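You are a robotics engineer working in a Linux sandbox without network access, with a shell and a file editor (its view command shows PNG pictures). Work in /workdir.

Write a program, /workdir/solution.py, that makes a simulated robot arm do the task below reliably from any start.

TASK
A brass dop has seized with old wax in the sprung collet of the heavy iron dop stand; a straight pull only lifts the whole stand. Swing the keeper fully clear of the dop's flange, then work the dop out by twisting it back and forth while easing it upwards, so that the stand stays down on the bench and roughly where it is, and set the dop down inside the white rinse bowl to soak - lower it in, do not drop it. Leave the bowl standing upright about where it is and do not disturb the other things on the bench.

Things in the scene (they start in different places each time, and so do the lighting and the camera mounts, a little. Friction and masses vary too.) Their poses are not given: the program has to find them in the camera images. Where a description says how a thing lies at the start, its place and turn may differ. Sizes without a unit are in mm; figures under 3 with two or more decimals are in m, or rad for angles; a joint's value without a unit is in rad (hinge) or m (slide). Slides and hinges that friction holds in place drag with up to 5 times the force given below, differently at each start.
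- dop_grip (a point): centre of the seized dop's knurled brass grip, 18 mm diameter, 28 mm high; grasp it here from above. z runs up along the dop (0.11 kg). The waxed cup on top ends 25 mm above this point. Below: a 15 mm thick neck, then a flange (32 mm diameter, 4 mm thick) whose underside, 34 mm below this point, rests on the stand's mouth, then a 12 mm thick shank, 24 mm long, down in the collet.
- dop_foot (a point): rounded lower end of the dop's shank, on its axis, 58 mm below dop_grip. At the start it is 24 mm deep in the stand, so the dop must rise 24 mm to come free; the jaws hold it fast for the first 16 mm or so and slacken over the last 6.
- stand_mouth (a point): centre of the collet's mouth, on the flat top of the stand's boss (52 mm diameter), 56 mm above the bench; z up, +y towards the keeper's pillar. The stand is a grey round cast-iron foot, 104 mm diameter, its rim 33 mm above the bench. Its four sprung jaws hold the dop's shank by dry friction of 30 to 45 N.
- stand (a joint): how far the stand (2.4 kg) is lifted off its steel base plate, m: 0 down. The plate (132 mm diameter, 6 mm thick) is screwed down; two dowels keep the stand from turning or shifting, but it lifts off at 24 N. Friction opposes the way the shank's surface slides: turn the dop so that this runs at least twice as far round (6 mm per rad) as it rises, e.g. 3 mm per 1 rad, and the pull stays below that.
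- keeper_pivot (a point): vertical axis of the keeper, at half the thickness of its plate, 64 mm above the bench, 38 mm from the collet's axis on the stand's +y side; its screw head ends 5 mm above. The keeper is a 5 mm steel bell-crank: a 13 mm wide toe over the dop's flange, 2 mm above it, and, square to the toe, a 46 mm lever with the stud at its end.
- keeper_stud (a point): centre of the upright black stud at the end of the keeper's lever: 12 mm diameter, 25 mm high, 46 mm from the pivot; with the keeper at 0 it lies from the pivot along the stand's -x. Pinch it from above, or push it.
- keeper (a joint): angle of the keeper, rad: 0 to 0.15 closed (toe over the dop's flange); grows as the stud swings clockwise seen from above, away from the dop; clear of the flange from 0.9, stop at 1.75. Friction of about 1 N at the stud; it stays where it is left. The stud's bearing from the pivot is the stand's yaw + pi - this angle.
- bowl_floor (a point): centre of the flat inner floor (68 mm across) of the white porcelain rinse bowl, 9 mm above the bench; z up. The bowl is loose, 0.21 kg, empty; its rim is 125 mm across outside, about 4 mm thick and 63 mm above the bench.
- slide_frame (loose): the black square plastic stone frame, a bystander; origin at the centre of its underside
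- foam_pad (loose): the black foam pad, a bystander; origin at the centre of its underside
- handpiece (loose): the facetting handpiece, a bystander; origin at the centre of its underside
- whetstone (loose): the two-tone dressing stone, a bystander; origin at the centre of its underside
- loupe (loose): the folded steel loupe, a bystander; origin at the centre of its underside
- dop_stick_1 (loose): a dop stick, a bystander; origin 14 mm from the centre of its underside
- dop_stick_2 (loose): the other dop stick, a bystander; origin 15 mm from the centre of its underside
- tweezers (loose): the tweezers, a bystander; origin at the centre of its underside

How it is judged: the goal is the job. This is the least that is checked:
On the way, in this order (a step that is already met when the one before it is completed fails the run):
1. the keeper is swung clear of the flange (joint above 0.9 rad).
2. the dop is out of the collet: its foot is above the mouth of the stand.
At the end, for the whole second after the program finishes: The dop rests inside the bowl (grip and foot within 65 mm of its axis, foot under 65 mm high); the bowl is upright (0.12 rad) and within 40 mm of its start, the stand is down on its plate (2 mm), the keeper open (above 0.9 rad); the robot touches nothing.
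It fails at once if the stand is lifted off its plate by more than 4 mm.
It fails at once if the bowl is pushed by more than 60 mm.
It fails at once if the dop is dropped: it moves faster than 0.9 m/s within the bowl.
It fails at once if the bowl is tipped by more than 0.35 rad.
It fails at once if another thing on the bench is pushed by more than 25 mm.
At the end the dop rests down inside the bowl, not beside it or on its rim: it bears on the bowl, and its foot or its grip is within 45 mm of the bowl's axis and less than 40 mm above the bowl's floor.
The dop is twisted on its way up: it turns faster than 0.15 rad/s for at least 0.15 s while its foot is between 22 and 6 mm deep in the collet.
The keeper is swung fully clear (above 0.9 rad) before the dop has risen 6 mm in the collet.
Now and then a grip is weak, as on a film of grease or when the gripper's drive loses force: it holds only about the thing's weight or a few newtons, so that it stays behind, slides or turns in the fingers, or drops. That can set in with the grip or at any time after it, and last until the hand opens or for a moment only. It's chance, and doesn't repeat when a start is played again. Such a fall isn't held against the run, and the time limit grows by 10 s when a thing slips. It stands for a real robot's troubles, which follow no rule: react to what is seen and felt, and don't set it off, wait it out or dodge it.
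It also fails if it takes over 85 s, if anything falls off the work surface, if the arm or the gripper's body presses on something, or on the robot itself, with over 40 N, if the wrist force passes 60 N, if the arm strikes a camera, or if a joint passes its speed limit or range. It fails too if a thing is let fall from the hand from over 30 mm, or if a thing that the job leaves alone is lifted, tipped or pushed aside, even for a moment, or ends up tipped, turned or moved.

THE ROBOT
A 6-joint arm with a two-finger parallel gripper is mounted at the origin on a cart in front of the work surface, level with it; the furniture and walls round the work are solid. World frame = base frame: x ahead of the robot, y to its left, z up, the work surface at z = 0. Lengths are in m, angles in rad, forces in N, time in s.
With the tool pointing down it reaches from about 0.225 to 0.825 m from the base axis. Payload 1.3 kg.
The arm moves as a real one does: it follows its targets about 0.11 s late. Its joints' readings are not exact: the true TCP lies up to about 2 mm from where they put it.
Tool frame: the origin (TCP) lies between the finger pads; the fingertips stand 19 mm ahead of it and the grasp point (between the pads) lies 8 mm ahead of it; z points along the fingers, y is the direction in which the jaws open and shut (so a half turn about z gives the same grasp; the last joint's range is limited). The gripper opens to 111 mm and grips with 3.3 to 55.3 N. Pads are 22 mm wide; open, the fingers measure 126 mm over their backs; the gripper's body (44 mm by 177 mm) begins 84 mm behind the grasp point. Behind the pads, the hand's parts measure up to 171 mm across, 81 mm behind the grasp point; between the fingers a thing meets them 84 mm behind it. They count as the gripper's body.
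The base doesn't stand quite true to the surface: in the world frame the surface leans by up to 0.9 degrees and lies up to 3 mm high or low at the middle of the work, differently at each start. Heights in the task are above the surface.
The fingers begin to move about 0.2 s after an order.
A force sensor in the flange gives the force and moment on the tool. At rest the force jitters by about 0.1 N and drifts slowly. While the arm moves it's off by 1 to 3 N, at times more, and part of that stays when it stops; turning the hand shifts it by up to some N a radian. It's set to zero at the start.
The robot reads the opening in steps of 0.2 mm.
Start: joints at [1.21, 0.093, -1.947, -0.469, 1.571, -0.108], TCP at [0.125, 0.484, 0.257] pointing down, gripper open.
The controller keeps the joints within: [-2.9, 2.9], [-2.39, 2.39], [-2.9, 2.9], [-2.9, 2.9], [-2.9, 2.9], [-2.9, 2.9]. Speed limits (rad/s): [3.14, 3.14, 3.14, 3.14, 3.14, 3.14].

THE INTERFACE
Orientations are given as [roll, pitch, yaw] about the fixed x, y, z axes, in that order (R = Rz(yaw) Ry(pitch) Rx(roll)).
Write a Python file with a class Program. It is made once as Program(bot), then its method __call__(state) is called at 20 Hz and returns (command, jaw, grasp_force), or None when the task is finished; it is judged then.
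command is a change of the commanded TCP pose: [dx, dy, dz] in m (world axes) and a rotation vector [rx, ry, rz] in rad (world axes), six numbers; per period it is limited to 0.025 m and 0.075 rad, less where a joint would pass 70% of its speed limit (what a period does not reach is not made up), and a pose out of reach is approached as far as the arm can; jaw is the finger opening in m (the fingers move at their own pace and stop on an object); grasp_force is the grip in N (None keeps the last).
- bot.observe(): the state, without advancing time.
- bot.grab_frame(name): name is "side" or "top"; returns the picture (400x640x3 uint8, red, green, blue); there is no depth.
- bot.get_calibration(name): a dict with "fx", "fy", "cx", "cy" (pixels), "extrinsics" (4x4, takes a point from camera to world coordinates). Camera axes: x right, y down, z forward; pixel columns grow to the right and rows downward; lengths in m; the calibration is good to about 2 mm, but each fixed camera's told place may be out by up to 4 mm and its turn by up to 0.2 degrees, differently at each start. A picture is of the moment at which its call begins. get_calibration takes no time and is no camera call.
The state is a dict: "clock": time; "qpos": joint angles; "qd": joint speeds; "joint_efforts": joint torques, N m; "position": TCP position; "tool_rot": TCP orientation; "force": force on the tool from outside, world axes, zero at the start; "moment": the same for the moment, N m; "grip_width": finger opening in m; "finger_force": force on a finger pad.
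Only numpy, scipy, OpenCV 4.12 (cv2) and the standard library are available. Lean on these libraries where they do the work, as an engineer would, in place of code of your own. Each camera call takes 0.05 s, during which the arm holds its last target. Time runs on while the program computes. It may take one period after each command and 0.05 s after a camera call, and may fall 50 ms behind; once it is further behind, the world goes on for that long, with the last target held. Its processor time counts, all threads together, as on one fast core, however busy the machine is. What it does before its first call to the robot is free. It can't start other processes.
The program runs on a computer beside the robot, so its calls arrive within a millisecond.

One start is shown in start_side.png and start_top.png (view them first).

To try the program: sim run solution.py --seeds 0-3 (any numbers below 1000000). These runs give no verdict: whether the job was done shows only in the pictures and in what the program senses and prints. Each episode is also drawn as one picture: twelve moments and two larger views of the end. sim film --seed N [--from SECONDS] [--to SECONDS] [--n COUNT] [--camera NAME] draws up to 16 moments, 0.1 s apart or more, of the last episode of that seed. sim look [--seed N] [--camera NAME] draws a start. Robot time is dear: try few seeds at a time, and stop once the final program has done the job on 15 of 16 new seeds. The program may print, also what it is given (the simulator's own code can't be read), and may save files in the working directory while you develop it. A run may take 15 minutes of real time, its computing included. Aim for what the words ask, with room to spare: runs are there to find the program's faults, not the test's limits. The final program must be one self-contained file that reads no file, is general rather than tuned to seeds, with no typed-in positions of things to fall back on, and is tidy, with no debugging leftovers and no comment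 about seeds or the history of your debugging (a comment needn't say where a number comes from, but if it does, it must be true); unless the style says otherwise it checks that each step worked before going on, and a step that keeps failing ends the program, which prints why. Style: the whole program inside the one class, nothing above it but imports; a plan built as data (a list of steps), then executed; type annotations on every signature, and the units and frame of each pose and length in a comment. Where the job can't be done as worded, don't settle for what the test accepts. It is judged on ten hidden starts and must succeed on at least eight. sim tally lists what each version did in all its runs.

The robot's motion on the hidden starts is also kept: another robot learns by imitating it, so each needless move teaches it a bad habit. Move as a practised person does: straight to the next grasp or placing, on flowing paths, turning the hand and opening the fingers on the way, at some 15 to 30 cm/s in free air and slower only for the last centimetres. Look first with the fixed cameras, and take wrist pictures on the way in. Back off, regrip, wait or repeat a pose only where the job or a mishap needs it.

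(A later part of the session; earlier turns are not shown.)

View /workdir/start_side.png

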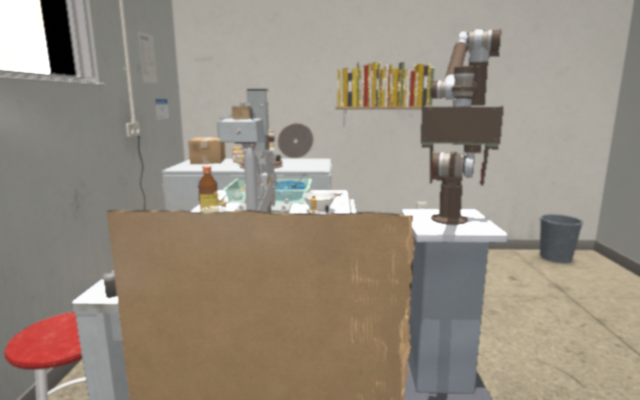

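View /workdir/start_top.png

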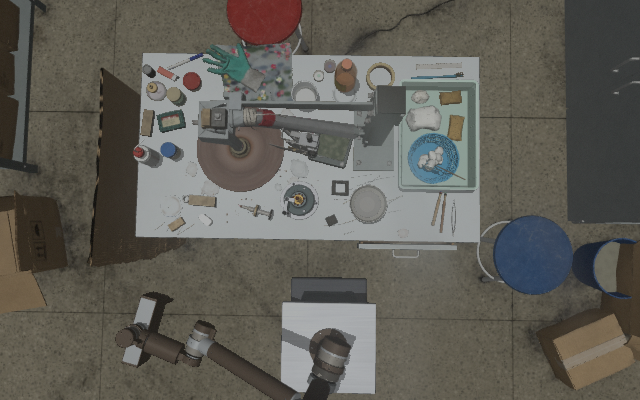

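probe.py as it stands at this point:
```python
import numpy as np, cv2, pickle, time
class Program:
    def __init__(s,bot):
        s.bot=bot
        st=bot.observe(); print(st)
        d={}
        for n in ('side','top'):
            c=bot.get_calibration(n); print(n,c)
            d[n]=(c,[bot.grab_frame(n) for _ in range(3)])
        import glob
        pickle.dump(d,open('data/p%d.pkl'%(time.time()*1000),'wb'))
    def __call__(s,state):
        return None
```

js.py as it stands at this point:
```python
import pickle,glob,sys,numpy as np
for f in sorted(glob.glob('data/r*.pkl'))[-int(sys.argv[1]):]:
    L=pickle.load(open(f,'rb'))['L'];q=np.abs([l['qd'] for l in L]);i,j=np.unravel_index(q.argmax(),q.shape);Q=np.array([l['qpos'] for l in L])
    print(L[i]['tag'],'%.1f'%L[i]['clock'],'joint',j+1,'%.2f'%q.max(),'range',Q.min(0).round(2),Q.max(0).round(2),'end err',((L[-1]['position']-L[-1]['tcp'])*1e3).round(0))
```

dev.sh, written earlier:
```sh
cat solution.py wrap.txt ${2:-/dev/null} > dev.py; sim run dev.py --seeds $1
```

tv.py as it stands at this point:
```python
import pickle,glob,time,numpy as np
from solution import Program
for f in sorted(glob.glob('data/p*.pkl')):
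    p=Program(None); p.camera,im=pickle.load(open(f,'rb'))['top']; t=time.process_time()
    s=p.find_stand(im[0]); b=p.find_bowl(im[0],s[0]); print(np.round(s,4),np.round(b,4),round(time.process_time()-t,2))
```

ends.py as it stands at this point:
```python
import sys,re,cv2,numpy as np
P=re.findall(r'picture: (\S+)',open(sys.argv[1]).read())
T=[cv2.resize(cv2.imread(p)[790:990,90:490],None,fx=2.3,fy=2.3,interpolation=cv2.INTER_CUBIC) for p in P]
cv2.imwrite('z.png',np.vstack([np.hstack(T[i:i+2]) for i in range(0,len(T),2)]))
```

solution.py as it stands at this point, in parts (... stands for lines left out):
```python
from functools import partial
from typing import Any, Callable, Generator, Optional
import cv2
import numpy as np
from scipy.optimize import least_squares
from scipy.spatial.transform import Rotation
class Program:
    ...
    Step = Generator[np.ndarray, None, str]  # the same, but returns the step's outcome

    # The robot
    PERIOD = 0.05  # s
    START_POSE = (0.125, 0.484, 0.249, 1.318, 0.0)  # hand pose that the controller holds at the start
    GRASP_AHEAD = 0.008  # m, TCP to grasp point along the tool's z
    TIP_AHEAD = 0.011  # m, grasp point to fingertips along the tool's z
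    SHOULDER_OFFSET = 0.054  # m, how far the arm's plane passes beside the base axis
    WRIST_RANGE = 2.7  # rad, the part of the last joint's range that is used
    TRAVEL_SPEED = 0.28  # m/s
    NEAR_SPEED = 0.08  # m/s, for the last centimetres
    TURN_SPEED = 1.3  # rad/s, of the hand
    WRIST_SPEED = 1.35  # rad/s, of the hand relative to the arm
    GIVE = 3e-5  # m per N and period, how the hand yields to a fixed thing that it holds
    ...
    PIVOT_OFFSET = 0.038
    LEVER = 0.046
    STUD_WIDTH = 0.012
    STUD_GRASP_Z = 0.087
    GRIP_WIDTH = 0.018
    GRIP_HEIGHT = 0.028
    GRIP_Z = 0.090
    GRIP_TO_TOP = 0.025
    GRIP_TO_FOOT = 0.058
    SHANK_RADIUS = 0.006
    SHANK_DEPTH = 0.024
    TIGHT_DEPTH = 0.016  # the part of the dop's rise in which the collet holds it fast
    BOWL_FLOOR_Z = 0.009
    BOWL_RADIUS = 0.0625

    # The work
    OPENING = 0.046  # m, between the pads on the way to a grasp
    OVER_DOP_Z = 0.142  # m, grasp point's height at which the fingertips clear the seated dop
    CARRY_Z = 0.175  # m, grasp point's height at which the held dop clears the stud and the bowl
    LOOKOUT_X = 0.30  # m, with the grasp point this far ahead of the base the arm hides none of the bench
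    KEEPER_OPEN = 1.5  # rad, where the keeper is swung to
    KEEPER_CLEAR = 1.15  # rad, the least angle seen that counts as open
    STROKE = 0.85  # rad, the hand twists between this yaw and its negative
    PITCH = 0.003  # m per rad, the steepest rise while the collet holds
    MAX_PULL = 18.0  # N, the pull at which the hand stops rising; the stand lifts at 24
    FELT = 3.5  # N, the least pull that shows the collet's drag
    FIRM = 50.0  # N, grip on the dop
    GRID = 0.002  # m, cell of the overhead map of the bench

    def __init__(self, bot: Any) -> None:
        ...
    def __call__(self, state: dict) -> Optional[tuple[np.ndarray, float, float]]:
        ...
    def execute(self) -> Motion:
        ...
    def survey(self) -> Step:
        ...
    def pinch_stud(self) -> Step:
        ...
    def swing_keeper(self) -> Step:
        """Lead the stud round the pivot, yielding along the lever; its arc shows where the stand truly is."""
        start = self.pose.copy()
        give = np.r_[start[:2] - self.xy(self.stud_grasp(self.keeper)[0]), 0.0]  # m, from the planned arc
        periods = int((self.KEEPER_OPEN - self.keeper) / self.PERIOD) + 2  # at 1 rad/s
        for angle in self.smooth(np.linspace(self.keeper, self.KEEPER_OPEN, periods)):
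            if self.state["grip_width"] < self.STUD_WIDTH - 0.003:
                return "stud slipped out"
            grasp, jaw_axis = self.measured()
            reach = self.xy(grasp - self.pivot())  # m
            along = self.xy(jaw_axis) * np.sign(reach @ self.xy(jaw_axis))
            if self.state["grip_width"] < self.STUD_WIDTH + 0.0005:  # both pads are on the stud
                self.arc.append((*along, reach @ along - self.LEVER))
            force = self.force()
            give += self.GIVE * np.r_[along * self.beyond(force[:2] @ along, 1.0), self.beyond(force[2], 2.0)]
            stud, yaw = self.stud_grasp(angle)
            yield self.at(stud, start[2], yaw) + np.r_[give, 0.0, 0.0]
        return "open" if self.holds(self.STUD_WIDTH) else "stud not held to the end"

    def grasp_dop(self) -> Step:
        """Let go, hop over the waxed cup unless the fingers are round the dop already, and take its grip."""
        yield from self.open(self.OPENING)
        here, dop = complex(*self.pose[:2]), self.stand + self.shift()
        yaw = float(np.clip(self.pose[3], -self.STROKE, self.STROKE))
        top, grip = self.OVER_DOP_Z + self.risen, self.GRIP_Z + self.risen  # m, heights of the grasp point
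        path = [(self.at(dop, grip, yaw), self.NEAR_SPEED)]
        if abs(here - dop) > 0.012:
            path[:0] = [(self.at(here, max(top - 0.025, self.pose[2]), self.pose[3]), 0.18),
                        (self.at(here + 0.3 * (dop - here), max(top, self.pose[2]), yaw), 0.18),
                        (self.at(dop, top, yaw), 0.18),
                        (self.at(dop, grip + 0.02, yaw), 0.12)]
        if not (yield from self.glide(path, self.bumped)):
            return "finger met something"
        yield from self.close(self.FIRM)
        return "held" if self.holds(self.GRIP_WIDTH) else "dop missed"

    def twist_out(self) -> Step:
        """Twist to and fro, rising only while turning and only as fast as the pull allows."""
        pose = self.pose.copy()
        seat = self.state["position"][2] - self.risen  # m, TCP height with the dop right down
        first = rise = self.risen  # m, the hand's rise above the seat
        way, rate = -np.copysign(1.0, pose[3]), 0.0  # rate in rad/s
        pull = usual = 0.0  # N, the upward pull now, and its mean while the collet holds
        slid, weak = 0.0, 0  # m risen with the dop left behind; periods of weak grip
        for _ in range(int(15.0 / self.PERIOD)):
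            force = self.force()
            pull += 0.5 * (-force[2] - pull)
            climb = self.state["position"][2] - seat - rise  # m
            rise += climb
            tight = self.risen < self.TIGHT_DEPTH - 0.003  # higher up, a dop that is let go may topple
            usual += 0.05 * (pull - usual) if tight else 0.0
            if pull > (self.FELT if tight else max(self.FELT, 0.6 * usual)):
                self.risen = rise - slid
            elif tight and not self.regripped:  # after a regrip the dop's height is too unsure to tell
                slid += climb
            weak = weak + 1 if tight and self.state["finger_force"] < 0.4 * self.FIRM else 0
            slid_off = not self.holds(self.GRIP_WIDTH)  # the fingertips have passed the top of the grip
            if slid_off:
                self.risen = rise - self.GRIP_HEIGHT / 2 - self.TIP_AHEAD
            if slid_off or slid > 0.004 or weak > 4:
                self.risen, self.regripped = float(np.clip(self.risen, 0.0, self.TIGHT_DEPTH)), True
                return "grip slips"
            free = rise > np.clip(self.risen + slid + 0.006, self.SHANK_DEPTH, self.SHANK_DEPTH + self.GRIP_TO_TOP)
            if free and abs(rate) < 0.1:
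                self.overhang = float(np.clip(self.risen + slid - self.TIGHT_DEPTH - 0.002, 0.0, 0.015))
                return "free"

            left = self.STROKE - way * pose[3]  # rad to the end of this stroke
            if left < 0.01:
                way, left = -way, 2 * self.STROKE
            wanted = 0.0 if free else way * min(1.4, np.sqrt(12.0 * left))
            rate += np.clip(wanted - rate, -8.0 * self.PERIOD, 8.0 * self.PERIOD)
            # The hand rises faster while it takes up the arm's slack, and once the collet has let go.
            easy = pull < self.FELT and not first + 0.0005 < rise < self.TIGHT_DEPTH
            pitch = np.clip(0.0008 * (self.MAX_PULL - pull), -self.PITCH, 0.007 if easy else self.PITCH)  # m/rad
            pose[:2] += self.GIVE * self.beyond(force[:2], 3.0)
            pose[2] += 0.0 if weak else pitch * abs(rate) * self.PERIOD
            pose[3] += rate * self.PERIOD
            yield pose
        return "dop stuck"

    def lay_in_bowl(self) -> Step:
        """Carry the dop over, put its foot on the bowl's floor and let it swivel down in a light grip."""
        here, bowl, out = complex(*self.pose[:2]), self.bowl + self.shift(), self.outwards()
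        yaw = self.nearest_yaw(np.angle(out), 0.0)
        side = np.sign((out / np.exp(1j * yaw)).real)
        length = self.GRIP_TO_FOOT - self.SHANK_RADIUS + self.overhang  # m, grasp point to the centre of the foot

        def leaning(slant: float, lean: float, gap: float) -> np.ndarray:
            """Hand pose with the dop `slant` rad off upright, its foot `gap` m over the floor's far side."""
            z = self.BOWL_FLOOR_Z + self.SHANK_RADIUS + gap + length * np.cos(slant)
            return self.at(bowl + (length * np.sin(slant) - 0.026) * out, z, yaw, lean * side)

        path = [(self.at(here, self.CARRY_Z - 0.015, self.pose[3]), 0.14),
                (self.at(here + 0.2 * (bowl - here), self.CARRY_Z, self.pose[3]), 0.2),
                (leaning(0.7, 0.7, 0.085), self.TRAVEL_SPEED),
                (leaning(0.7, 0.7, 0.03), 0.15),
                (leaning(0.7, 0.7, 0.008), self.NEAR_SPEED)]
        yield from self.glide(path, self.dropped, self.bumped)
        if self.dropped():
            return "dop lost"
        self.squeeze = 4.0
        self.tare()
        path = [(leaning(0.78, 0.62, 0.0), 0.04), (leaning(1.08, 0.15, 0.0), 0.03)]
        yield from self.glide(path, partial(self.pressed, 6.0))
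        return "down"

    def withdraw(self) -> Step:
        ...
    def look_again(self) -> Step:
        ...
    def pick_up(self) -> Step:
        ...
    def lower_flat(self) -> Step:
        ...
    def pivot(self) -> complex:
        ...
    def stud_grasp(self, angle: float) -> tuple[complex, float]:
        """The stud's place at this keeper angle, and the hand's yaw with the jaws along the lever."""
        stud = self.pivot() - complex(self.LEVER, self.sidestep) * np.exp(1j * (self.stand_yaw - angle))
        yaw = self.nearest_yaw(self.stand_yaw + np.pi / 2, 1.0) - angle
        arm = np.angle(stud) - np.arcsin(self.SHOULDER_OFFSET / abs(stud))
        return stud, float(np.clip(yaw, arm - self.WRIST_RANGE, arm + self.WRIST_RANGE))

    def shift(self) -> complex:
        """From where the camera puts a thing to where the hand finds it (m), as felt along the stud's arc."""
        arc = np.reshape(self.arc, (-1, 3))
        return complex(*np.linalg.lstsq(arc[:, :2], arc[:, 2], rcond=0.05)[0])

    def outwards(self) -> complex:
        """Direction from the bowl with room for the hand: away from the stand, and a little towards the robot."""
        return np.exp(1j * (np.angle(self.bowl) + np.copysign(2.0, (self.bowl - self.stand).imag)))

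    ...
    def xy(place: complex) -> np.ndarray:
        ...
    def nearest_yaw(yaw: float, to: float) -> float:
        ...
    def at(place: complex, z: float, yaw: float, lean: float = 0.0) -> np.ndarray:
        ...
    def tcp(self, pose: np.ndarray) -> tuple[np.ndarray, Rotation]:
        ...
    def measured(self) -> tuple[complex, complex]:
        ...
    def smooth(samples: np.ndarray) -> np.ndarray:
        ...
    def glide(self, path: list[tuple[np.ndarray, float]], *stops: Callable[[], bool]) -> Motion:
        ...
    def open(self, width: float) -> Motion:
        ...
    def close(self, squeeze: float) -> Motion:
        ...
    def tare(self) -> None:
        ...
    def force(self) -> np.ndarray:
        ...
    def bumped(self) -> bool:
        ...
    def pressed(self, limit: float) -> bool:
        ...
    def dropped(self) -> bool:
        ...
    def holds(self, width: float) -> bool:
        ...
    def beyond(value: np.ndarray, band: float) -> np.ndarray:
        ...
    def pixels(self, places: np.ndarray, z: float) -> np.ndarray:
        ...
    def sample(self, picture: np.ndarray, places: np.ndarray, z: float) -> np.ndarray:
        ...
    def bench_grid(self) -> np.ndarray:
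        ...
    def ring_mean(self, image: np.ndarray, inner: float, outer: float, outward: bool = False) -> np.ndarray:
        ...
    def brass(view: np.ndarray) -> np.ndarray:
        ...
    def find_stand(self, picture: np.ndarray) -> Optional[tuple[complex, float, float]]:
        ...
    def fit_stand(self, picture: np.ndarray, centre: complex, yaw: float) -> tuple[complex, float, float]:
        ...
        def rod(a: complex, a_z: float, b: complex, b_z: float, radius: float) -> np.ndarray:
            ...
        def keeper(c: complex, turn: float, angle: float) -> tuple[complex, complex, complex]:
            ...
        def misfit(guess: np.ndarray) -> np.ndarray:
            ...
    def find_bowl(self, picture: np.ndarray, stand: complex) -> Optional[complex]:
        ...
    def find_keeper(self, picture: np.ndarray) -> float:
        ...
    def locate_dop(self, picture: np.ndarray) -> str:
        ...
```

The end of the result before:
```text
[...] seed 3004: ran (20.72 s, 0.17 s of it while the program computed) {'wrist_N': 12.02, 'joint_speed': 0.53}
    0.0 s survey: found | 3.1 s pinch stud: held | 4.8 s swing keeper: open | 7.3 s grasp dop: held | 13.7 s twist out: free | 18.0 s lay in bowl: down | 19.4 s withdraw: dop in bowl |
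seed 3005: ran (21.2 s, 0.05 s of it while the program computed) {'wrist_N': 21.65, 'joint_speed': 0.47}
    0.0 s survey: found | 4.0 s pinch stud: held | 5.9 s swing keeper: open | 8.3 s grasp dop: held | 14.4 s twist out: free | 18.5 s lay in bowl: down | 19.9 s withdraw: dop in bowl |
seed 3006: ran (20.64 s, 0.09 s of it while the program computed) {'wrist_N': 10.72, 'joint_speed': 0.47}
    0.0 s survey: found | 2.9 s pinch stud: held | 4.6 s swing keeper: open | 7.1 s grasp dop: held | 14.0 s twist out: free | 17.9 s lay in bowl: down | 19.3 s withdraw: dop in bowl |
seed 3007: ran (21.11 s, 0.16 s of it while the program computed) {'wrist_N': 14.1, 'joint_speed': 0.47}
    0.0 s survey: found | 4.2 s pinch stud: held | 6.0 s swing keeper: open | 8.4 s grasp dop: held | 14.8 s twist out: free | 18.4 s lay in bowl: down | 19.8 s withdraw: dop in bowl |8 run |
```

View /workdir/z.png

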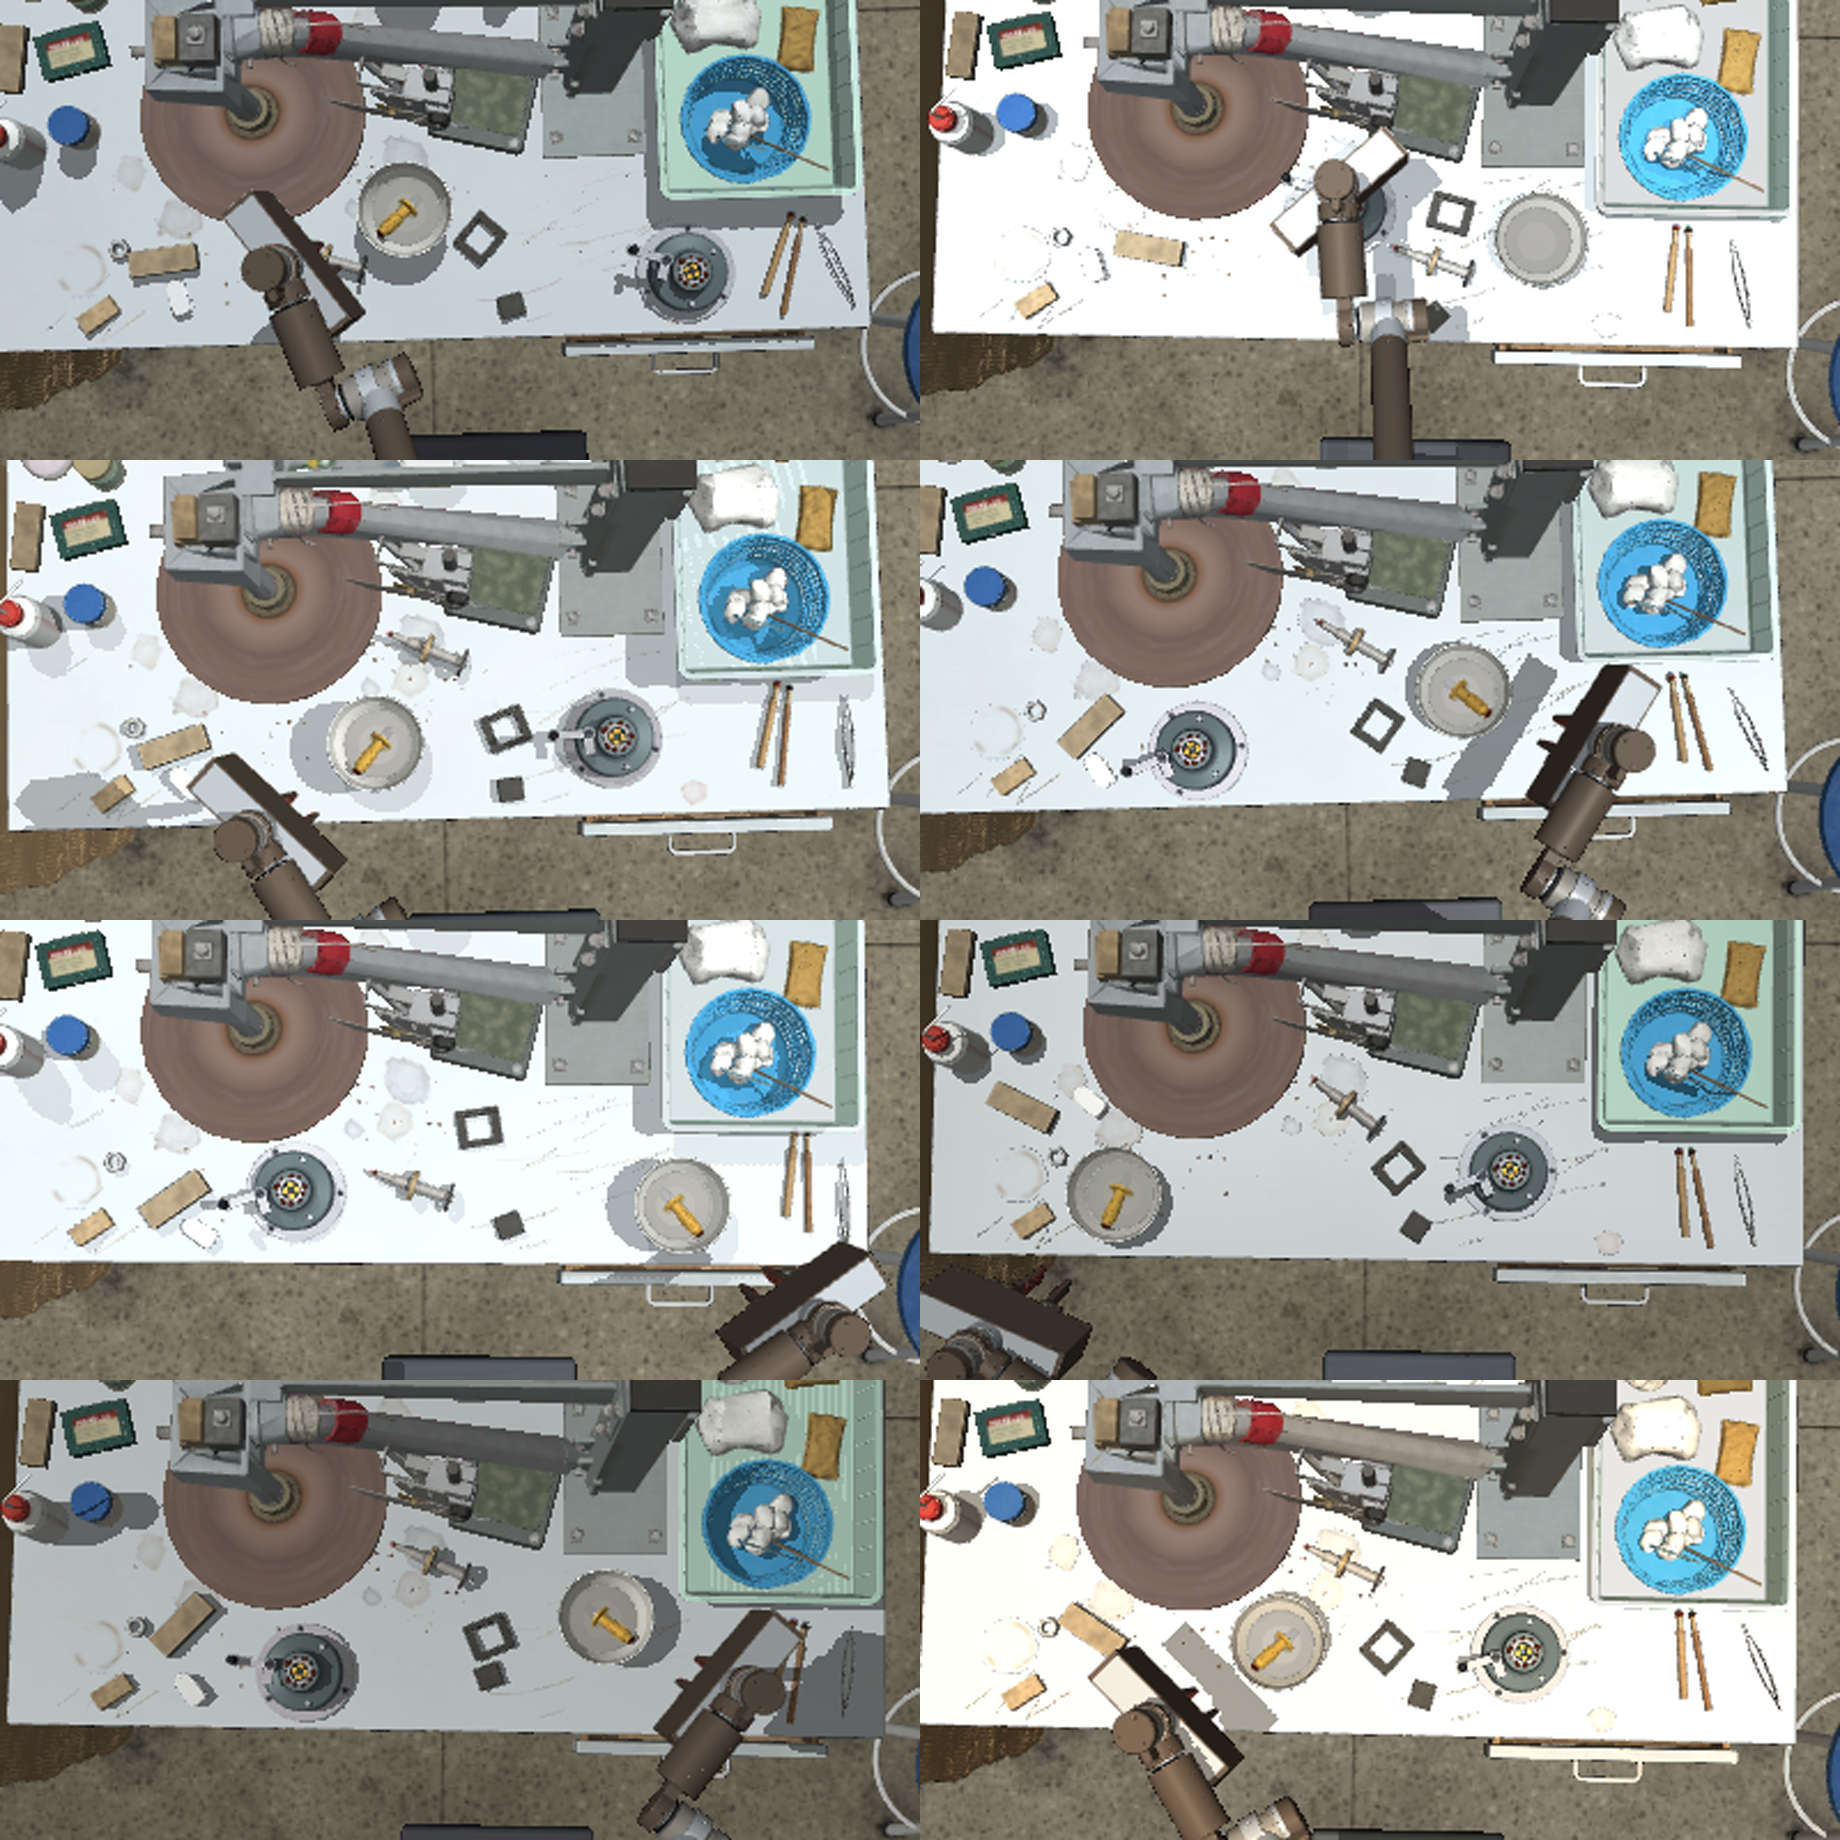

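```bash
cd /workdir; mkdir -p old; mv data/p*.pkl old/; sim run probe.py --seeds 3001 >/dev/null; mv data/p*.pkl old/s3001.pk; mv old/p*.pkl data/; python3 - <<'E'
import pickle,glob,numpy as np,cv2
from solution import Program
d=pickle.load(open('old/s3001.pk','rb'));p=Program(None);p.camera,im=d['top'];print(p.find_stand(im[0]))
def rect(cam,im,P):
    E=cam['extrinsics'];q=(P-E[:3,3])@E[:3,:3]
    return cv2.remap(im,(cam['fx']*q[...,0]/q[...,2]+cam['cx']).astype('f4'),(cam['fy']*q[...,1]/q[...,2]+cam['cy']).astype('f4'),cv2.INTER_CUBIC)
D=[pickle.load(open(f,'rb')) for f in sorted(glob.glob('data/p*.pkl'))]
X,Y=np.meshgrid(np.arange(.85,.45,-.0005),np.arange(.4,-.3,-.0005),indexing='ij')
A=np.median([rect(x['top'][0],x['top'][1][0],np.stack([X,Y,X*0+.17],-1)) for x in D],0).astype('u1')
for x in np.arange(.5,.85,.05): r=int((.85-x)/.0005);A[r,::4]=(255,0,0);cv2.putText(A,'%.2f'%x,(0,r),0,.6,(255,0,0),2)
for y in np.arange(-.2,.4,.1): c=int((.4-y)/.0005);A[::4,c]=(255,0,0);cv2.putText(A,'%.1f'%y,(c,790),0,.6,(255,0,0),2)
Z,X=np.meshgrid(np.arange(.4,0,-.0005),np.arange(.8,.5,-.0005),indexing='ij')
B=np.median([rect(x['side'][0],x['side'][1][0],np.stack([X,X*0+.06,Z],-1)) for x in D],0).astype('u1')
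for x in np.arange(.55,.8,.05): c=int((.8-x)/.0005);B[::4,c]=(255,0,0);cv2.putText(B,'%.2f'%x,(c,790),0,.6,(255,0,0),2)
for z in np.arange(.05,.4,.05): r=int((.4-z)/.0005);B[r,::4]=(255,0,0);cv2.putText(B,'%.2f'%z,(0,r),0,.6,(255,0,0),2)
cv2.imwrite('z.png',np.hstack([A[:800],B[:800]])[...,::-1])
E
sim look --seed 5000 --camera top
```

View /workdir/z.png

```text
((0.5427602283832121+0.10443810306913177j), np.float64(-0.43091708626454883), np.float64(0.0928067201595498))
picture: /workdir/pics/look_2.png
```

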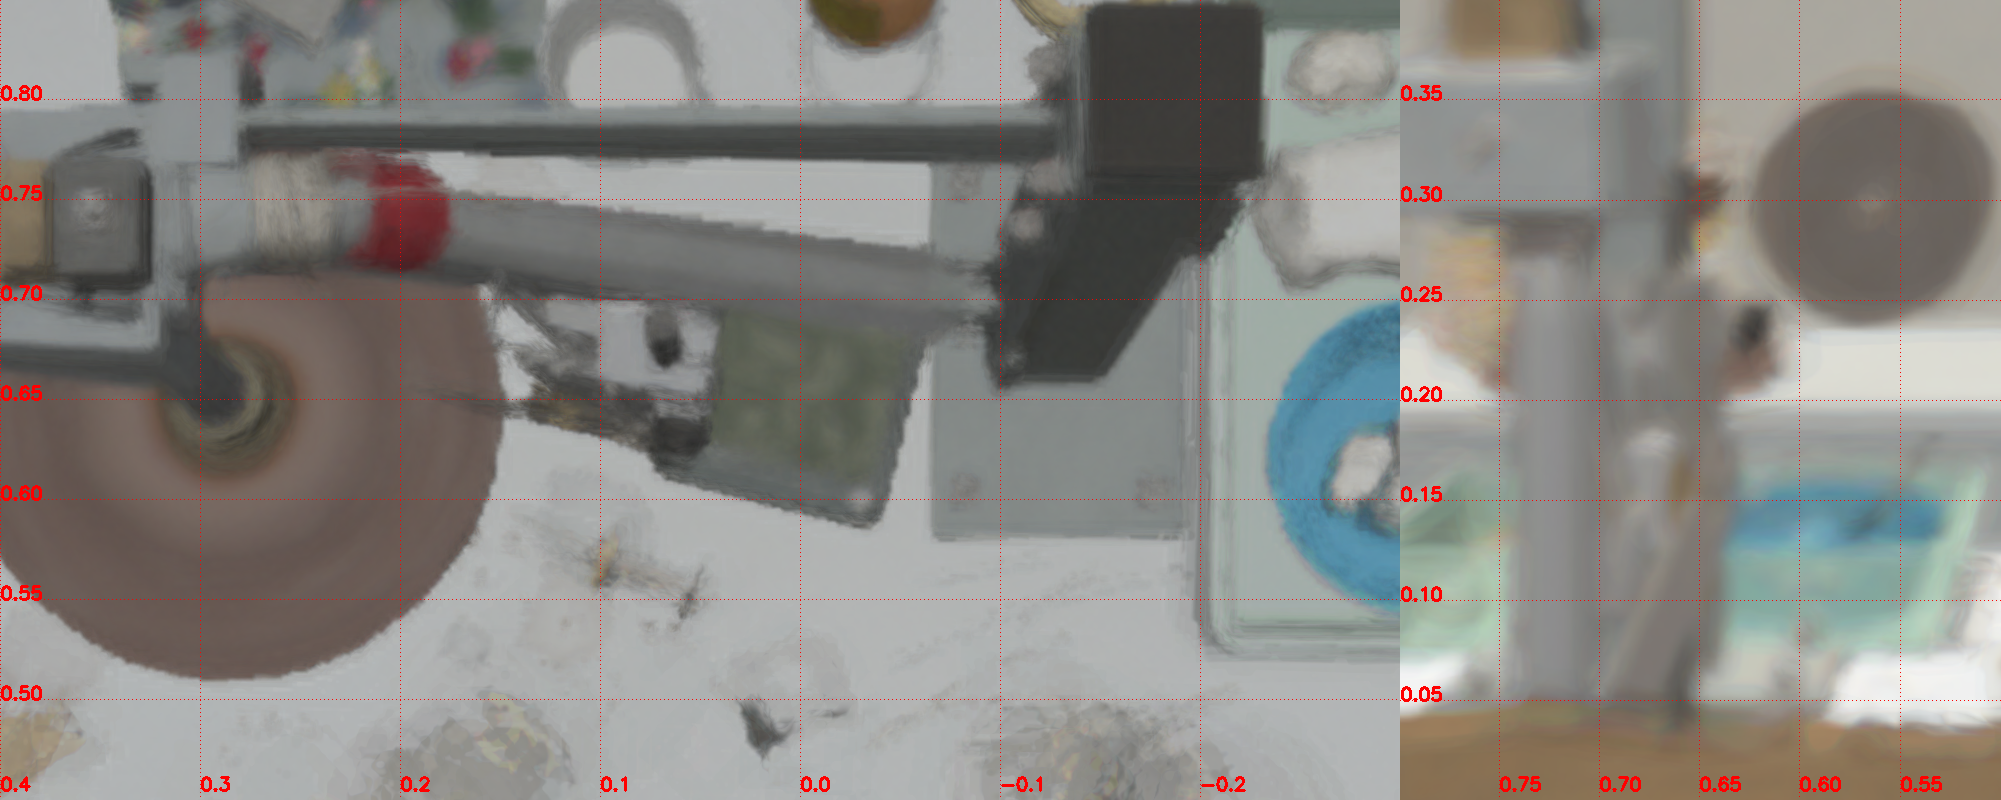

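```bash
cd /workdir; python3 - <<'E'
s=open('solution.py').read()
def R(a,b):
    global s
    assert s.count(a)==1,(s.count(a),a)
    s=s.replace(a,b)
R("    SHOULDER_OFFSET =","    BODY_CORNER = complex(0.0885, 0.022)  # m, half the gripper body's length and thickness, tool frame\n    SHOULDER_OFFSET =")
R("    KEEPER_OPEN = 1.5","    BACK_X = 0.595  # m, the gripper's body is kept short of this: behind it stands the facetting machine\n    KEEPER_OPEN = 1.5")
R("    STROKE = 0.85  # rad, the hand twists between this yaw and its negative","    STROKE = (0.25, 0.85)  # rad, least and most that the hand twists to either side of yaw 0")
R('''        yaw = float(np.clip(self.pose[3], -self.STROKE, self.STROKE))
''','''        yaw = float(np.clip(self.pose[3], -self.stroke(), self.stroke()))
''')
R('''        way, rate = -np.copysign(1.0, pose[3]), 0.0  # rate in rad/s
''','''        stroke, way, rate = self.stroke(), -np.copysign(1.0, pose[3]), 0.0  # rad, sense of turning, rad/s
''')
R("left = self.STROKE - way","left = stroke - way");R("2 * self.STROKE","2 * stroke")
R('''        arm = np.angle(stud) - np.arcsin(self.SHOULDER_OFFSET / abs(stud))
''','''        room = self.yaw_room(stud)
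        yaw += np.clip(np.clip(yaw, -room, room) - yaw, -0.3, 0.3)  # the jaws may sit a little askew
        arm = np.angle(stud) - np.arcsin(self.SHOULDER_OFFSET / abs(stud))  # rad, bearing of the arm's plane
''')
R('''    def shift(self)''','''    def yaw_room(self, place: complex) -> float:
        """How far (rad) the upright hand over a place may turn from yaw 0 with its body short of BACK_X."""
        depth = (self.BACK_X - place.real) / abs(self.BODY_CORNER)
        return np.pi if depth >= 1 else max(0.0, np.arcsin(max(depth, 0.0)) - np.angle(self.BODY_CORNER))

    def stroke(self) -> float:
        """How far (rad) the hand twists the dop to either side of yaw 0."""
        return float(np.clip(self.yaw_room(self.stand + self.shift()), *self.STROKE))

    def shift(self)''')
R('''            grasp, jaw_axis = self.measured()
''','''            stud, yaw = self.stud_grasp(angle)
            grasp, jaw_axis = self.measured()
''')
R('''            stud, yaw = self.stud_grasp(angle)
            yield self.at(stud, start[2]''','''            yield self.at(stud, start[2]''')
R('''                self.arc.append((*along, reach @ along - self.LEVER))
''','''                lever = self.LEVER * abs(np.sin(yaw - self.stand_yaw + angle))  # m, its length along the jaws
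                self.arc.append((*along, reach @ along - lever))
''')
open('solution.py','w').write(s)
E
awk 'length>120' solution.py
cat > scan.py <<'E'
import subprocess,re,pickle,cv2,numpy as np,os
from solution import Program
cal,im=pickle.load(open('old/s3001.pk','rb'))['top'];ref=cv2.cvtColor(im[0],cv2.COLOR_RGB2GRAY)
S=cv2.SIFT_create();m=np.zeros_like(ref);m[40:250,130:490]=255;k0,d0=S.detectAndCompute(ref,m)
p=Program(None);p.camera=cal;R=[]
for seed in range(5000,5150):
    f=re.search(r'picture: (\S+)',subprocess.run(f'sim look --seed {seed} --camera top',shell=True,capture_output=True,text=True).stdout)
    if not f: print('stop',seed);break
    a=cv2.imread(f[1])[...,::-1].copy();os.remove(f[1])
    k,d=S.detectAndCompute(cv2.cvtColor(a,cv2.COLOR_RGB2GRAY),None);M=[x for x,y in cv2.BFMatcher().knnMatch(d0,d,2) if x.distance<.75*y.distance]
    H=cv2.estimateAffinePartial2D(np.float32([k[x.trainIdx].pt for x in M]),np.float32([k0[x.queryIdx].pt for x in M]),ransacReprojThreshold=1.5)[0]
    w=cv2.warpAffine(a,H,(640,400),flags=cv2.INTER_CUBIC);s=p.find_stand(w);b=s and p.find_bowl(w,s[0])
    if b is None: print('none',seed,s);continue
    R.append((seed,s[0].real,s[0].imag,s[1],s[2],b.real,b.imag))
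R=np.array(R);np.save('scan.npy',R);np.set_printoptions(precision=3,suppress=True)
print(len(R),R.min(0),R.max(0));print(R[np.argsort(-R[:,1])[:10]]);print(R[np.argsort(-R[:,5])[:6]]);print(R[np.argsort(abs(R[:,2]-R[:,6]))[:4]]);print((R[:,2]*R[:,6]>0).sum())
E
time python3 scan.py
```

```text
150 [5000.       0.436   -0.293   -0.687   -0.03     0.435   -0.344] [5149.       0.537    0.294    0.686    0.157    0.551    0.366]
[[5102.       0.537    0.086   -0.576    0.046    0.512   -0.14 ]
 [5142.       0.534    0.12    -0.653    0.156    0.451   -0.344]
 [5011.       0.526    0.08    -0.433    0.117    0.445   -0.153]
 [5037.       0.51     0.097   -0.231    0.053    0.505   -0.132]
 [5100.       0.505   -0.156    0.248   -0.01     0.476    0.19 ]
 [5023.       0.505   -0.14    -0.131    0.027    0.472    0.109]
 [5051.       0.502   -0.106    0.384    0.081    0.486    0.155]
 [5086.       0.499    0.082    0.551    0.07     0.499   -0.148]
 [5148.       0.496    0.09    -0.003    0.048    0.467   -0.149]
 [5138.       0.495   -0.148    0.148   -0.013    0.45     0.247]]
[[5063.       0.445   -0.254    0.636    0.02     0.551    0.078]
 [5070.       0.478   -0.181    0.565    0.065    0.55     0.098]
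 [5132.       0.454   -0.293   -0.17     0.071    0.547    0.079]
 [5022.       0.454   -0.161   -0.175    0.015    0.522    0.116]
 [5141.       0.441   -0.184    0.65     0.005    0.521    0.078]
 [5010.       0.469   -0.136   -0.63     0.005    0.521    0.073]]
[[5010.       0.469   -0.136   -0.63     0.005    0.521    0.073]
 [5003.       0.465    0.094   -0.299    0.042    0.48    -0.117]
 [5006.       0.456   -0.171    0.216    0.097    0.52     0.044]
 [5096.       0.477   -0.157   -0.352    0.099    0.468    0.061]]
0

real	16m22.269s
user	1m37.031s
sys	0m3.282s
```

```bash
cd /workdir; python3 - <<'E'
s=open('solution.py').read()
def R(a,b):
    global s
    assert s.count(a)==1,(s.count(a),a)
    s=s.replace(a,b)
R('''        return np.exp(1j * (np.angle(self.bowl) + np.copysign(2.0, (self.bowl - self.stand).imag)))
''','''        yaw = np.angle(self.bowl) - np.copysign(1.14, (self.bowl - self.stand).imag)  # rad, facing the other way
        room = max(0.45, self.yaw_room(self.bowl - 0.015))  # rad; the leaning hand keeps 15 mm short of the bowl's axis
        return -np.exp(1j * np.clip(yaw, -room, room))
''')
R('''        yaw = self.nearest_yaw(np.angle(out), 0.0)
        side = np.sign((out / np.exp(1j * yaw)).real)
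''','')
R('''            """Hand pose with the dop `slant` rad off upright, its foot `gap` m over the floor's far side."""''','''            """Hand pose leaning outwards, the dop `slant` rad off upright, its foot `gap` m over the far floor."""''')
R("z, yaw, lean * side)","z, np.angle(-out), -lean)")
open('solution.py','w').write(s)
E
awk 'length>120' solution.py; sh dev.sh 3001,5102,5142,5063,5132,5006,5100 | cut -c1-260; python3 plot.py 7; python3 js.py 7
```

View /workdir/z.png

```text
seed 3001: ran (20.25 s, 0.2 s of it while the program computed)
  peaks (forces smoothed over 0.04 s; joint_speed as a share of its limit): {'wrist_N': 12.46, 'joint_speed': 0.5}
  printed:
    data/r1799223327774.pkl survey:found@0.0 | pinch stud:held@3.6 | swing keeper:open@5.4 | grasp dop:held@7.8 | twist out:free@13.9 | lay in bowl:down@17.4 | withdraw:dop in bowl@18.7
    stand (0.543+0.104j) yaw -0.43 bowl (0.502-0.153j) shift (0.7+2j) overhang 0.0 risen 16.4 bowl moved 2.6 keeper seen 1.38
seed 5102: ran (20.78 s, 0.23 s of it while the program computed)
  peaks (forces smoothed over 0.04 s; joint_speed as a share of its limit): {'wrist_N': 11.44, 'joint_speed': 0.55}
  printed:
    data/r1799223327724.pkl survey:found@0.0 | pinch stud:held@3.7 | swing keeper:open@5.5 | grasp dop:held@7.9 | twist out:free@14.2 | lay in bowl:down@17.9 | withdraw:dop in bowl@19.2
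    stand (0.537+0.085j) yaw -0.57 bowl (0.512-0.142j) shift (1.3+3.8j) overhang 0.0 risen 16.3 bowl moved 4.6 keeper seen 1.28
seed 5142: ran (20.76 s, 0.26 s of it while the program computed)
  peaks (forces smoothed over 0.04 s; joint_speed as a share of its limit): {'wrist_N': 11.77, 'joint_speed': 0.46}
  printed:
    data/r1799223326912.pkl survey:found@0.0 | pinch stud:held@3.6 | swing keeper:open@5.3 | grasp dop:held@7.7 | twist out:free@13.6 | lay in bowl:down@17.9 | withdraw:dop in bowl@19.2
    stand (0.536+0.13j) yaw -0.66 bowl (0.449-0.336j) shift (0.6-4.5j) overhang 0.0 risen 16.7 bowl moved 7.3 keeper seen 1.28
seed 5063: ran (22.4 s, 0.3 s of it while the program computed)
  peaks (forces smoothed over 0.04 s; joint_speed as a share of its limit): {'wrist_N': 11.2, 'joint_speed': 0.47}
  printed:
    data/r1799223327426.pkl survey:found@0.0 | pinch stud:held@4.7 | swing keeper:open@6.5 | grasp dop:held@8.9 | twist out:free@15.8 | lay in bowl:down@19.6 | withdraw:dop in bowl@20.9
    stand (0.442-0.25j) yaw 0.64 bowl (0.549+0.082j) shift (0.7-0.1j) overhang 0.0 risen 16.6 bowl moved 3.5 keeper seen 1.43
seed 5132: ran (21.45 s)
  peaks (forces smoothed over 0.04 s; joint_speed as a share of its limit): {'wrist_N': 11.54, 'joint_speed': 0.46}
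  printed:
    data/r1799223380706.pkl survey:found@0.0 | pinch stud:held@4.5 | swing keeper:open@6.2 | grasp dop:held@8.7 | twist out:free@14.8 | lay in bowl:down@18.6 | withdraw:dop in bowl@20.0
    stand (0.446-0.289j) yaw -0.17 bowl (0.542+0.087j) shift (0.7-6.6j) overhang 0.0 risen 16.2 bowl moved 5.9 keeper seen 1.28
seed 5006: ran (20.94 s, 0.19 s of it while the program computed)
  peaks (forces smoothed over 0.04 s; joint_speed as a share of its limit): {'wrist_N': 11.97, 'joint_speed': 0.52}
  printed:
    data/r1799223398709.pkl survey:found@0.0 | pinch stud:held@4.2 | swing keeper:open@6.0 | grasp dop:held@8.5 | twist out:free@14.6 | lay in bowl:down@18.1 | withdraw:dop in bowl@19.4
    stand (0.452-0.168j) yaw 0.21 bowl (0.516+0.046j) shift (2.4-2.8j) overhang 0.0 risen 16.8 bowl moved 5.0 keeper seen 1.23
seed 5100: ran (21.38 s, 0.18 s of it while the program computed)
  peaks (forces smoothed over 0.04 s; joint_speed as a share of its limit): {'wrist_N': 15.37, 'joint_speed': 0.47}
  printed:
    data/r1799223400126.pkl survey:found@0.0 | pinch stud:held@4.3 | swing keeper:open@6.1 | grasp dop:held@8.6 | twist out:free@14.9 | lay in bowl:down@18.5 | withdraw:dop in bowl@19.9
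    stand (0.506-0.156j) yaw 0.24 bowl (0.477+0.19j) shift (-2.2+4.2j) overhang 0.0 risen 17.0 bowl moved 4.7 keeper seen 1.48
seed 3001 drawn, picture: /workdir/pics/film_66_3001.png
seed 5006 drawn, picture: /workdir/pics/film_66_5006.png
seed 5063 drawn, picture: /workdir/pics/film_66_5063.png
seed 5100 drawn, picture: /workdir/pics/film_66_5100.png
seed 5102 drawn, picture: /workdir/pics/film_66_5102.png
seed 5132 drawn, picture: /workdir/pics/film_66_5132.png
seed 5142 drawn, picture: /workdir/pics/film_66_5142.png
7 run
twist out 13.3 joint 6 1.45 range [-1.01  0.06 -2.26 -1.29  1.55 -1.5 ] [ 1.21  0.65 -1.8  -0.46  2.26  0.57] end err [ 3.  0. -4.]
twist out 15.1 joint 6 1.45 range [-0.69 -0.46 -2.54 -2.12  1.14 -2.71] [ 1.21  0.84 -1.95 -0.46  1.58  0.7 ] end err [10. -2. -0.]
lay in bowl 16.0 joint 6 1.72 range [-0.65  0.02 -2.31 -1.41  1.56 -1.52] [ 1.21  0.61 -1.85 -0.46  2.27  0.5 ] end err [ 4.  7. -7.]
lay in bowl 15.4 joint 6 1.58 range [-0.69  0.04 -2.27 -1.35  1.56 -1.52] [ 1.21  0.6  -1.84 -0.46  2.26  0.44] end err [ 4.  3. -4.]
twist out 14.3 joint 6 1.45 range [-0.69 -0.4  -2.51 -2.05  1.08 -1.97] [ 1.21  0.82 -1.95 -0.46  1.64  0.83] end err [ 7. -0. -2.]
lay in bowl 16.1 joint 6 1.59 range [-0.48 -0.34 -2.49 -1.61  0.9  -2.15] [ 1.21  0.69 -1.95 -0.46  1.58  1.29] end err [ 2. -3. -6.]
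twist out 14.4 joint 6 1.45 range [-0.4  -0.25 -2.42 -1.61  0.9  -2.22] [ 1.21  0.68 -1.95 -0.46  1.59  1.32] end err [ 3. -2. -5.]
```

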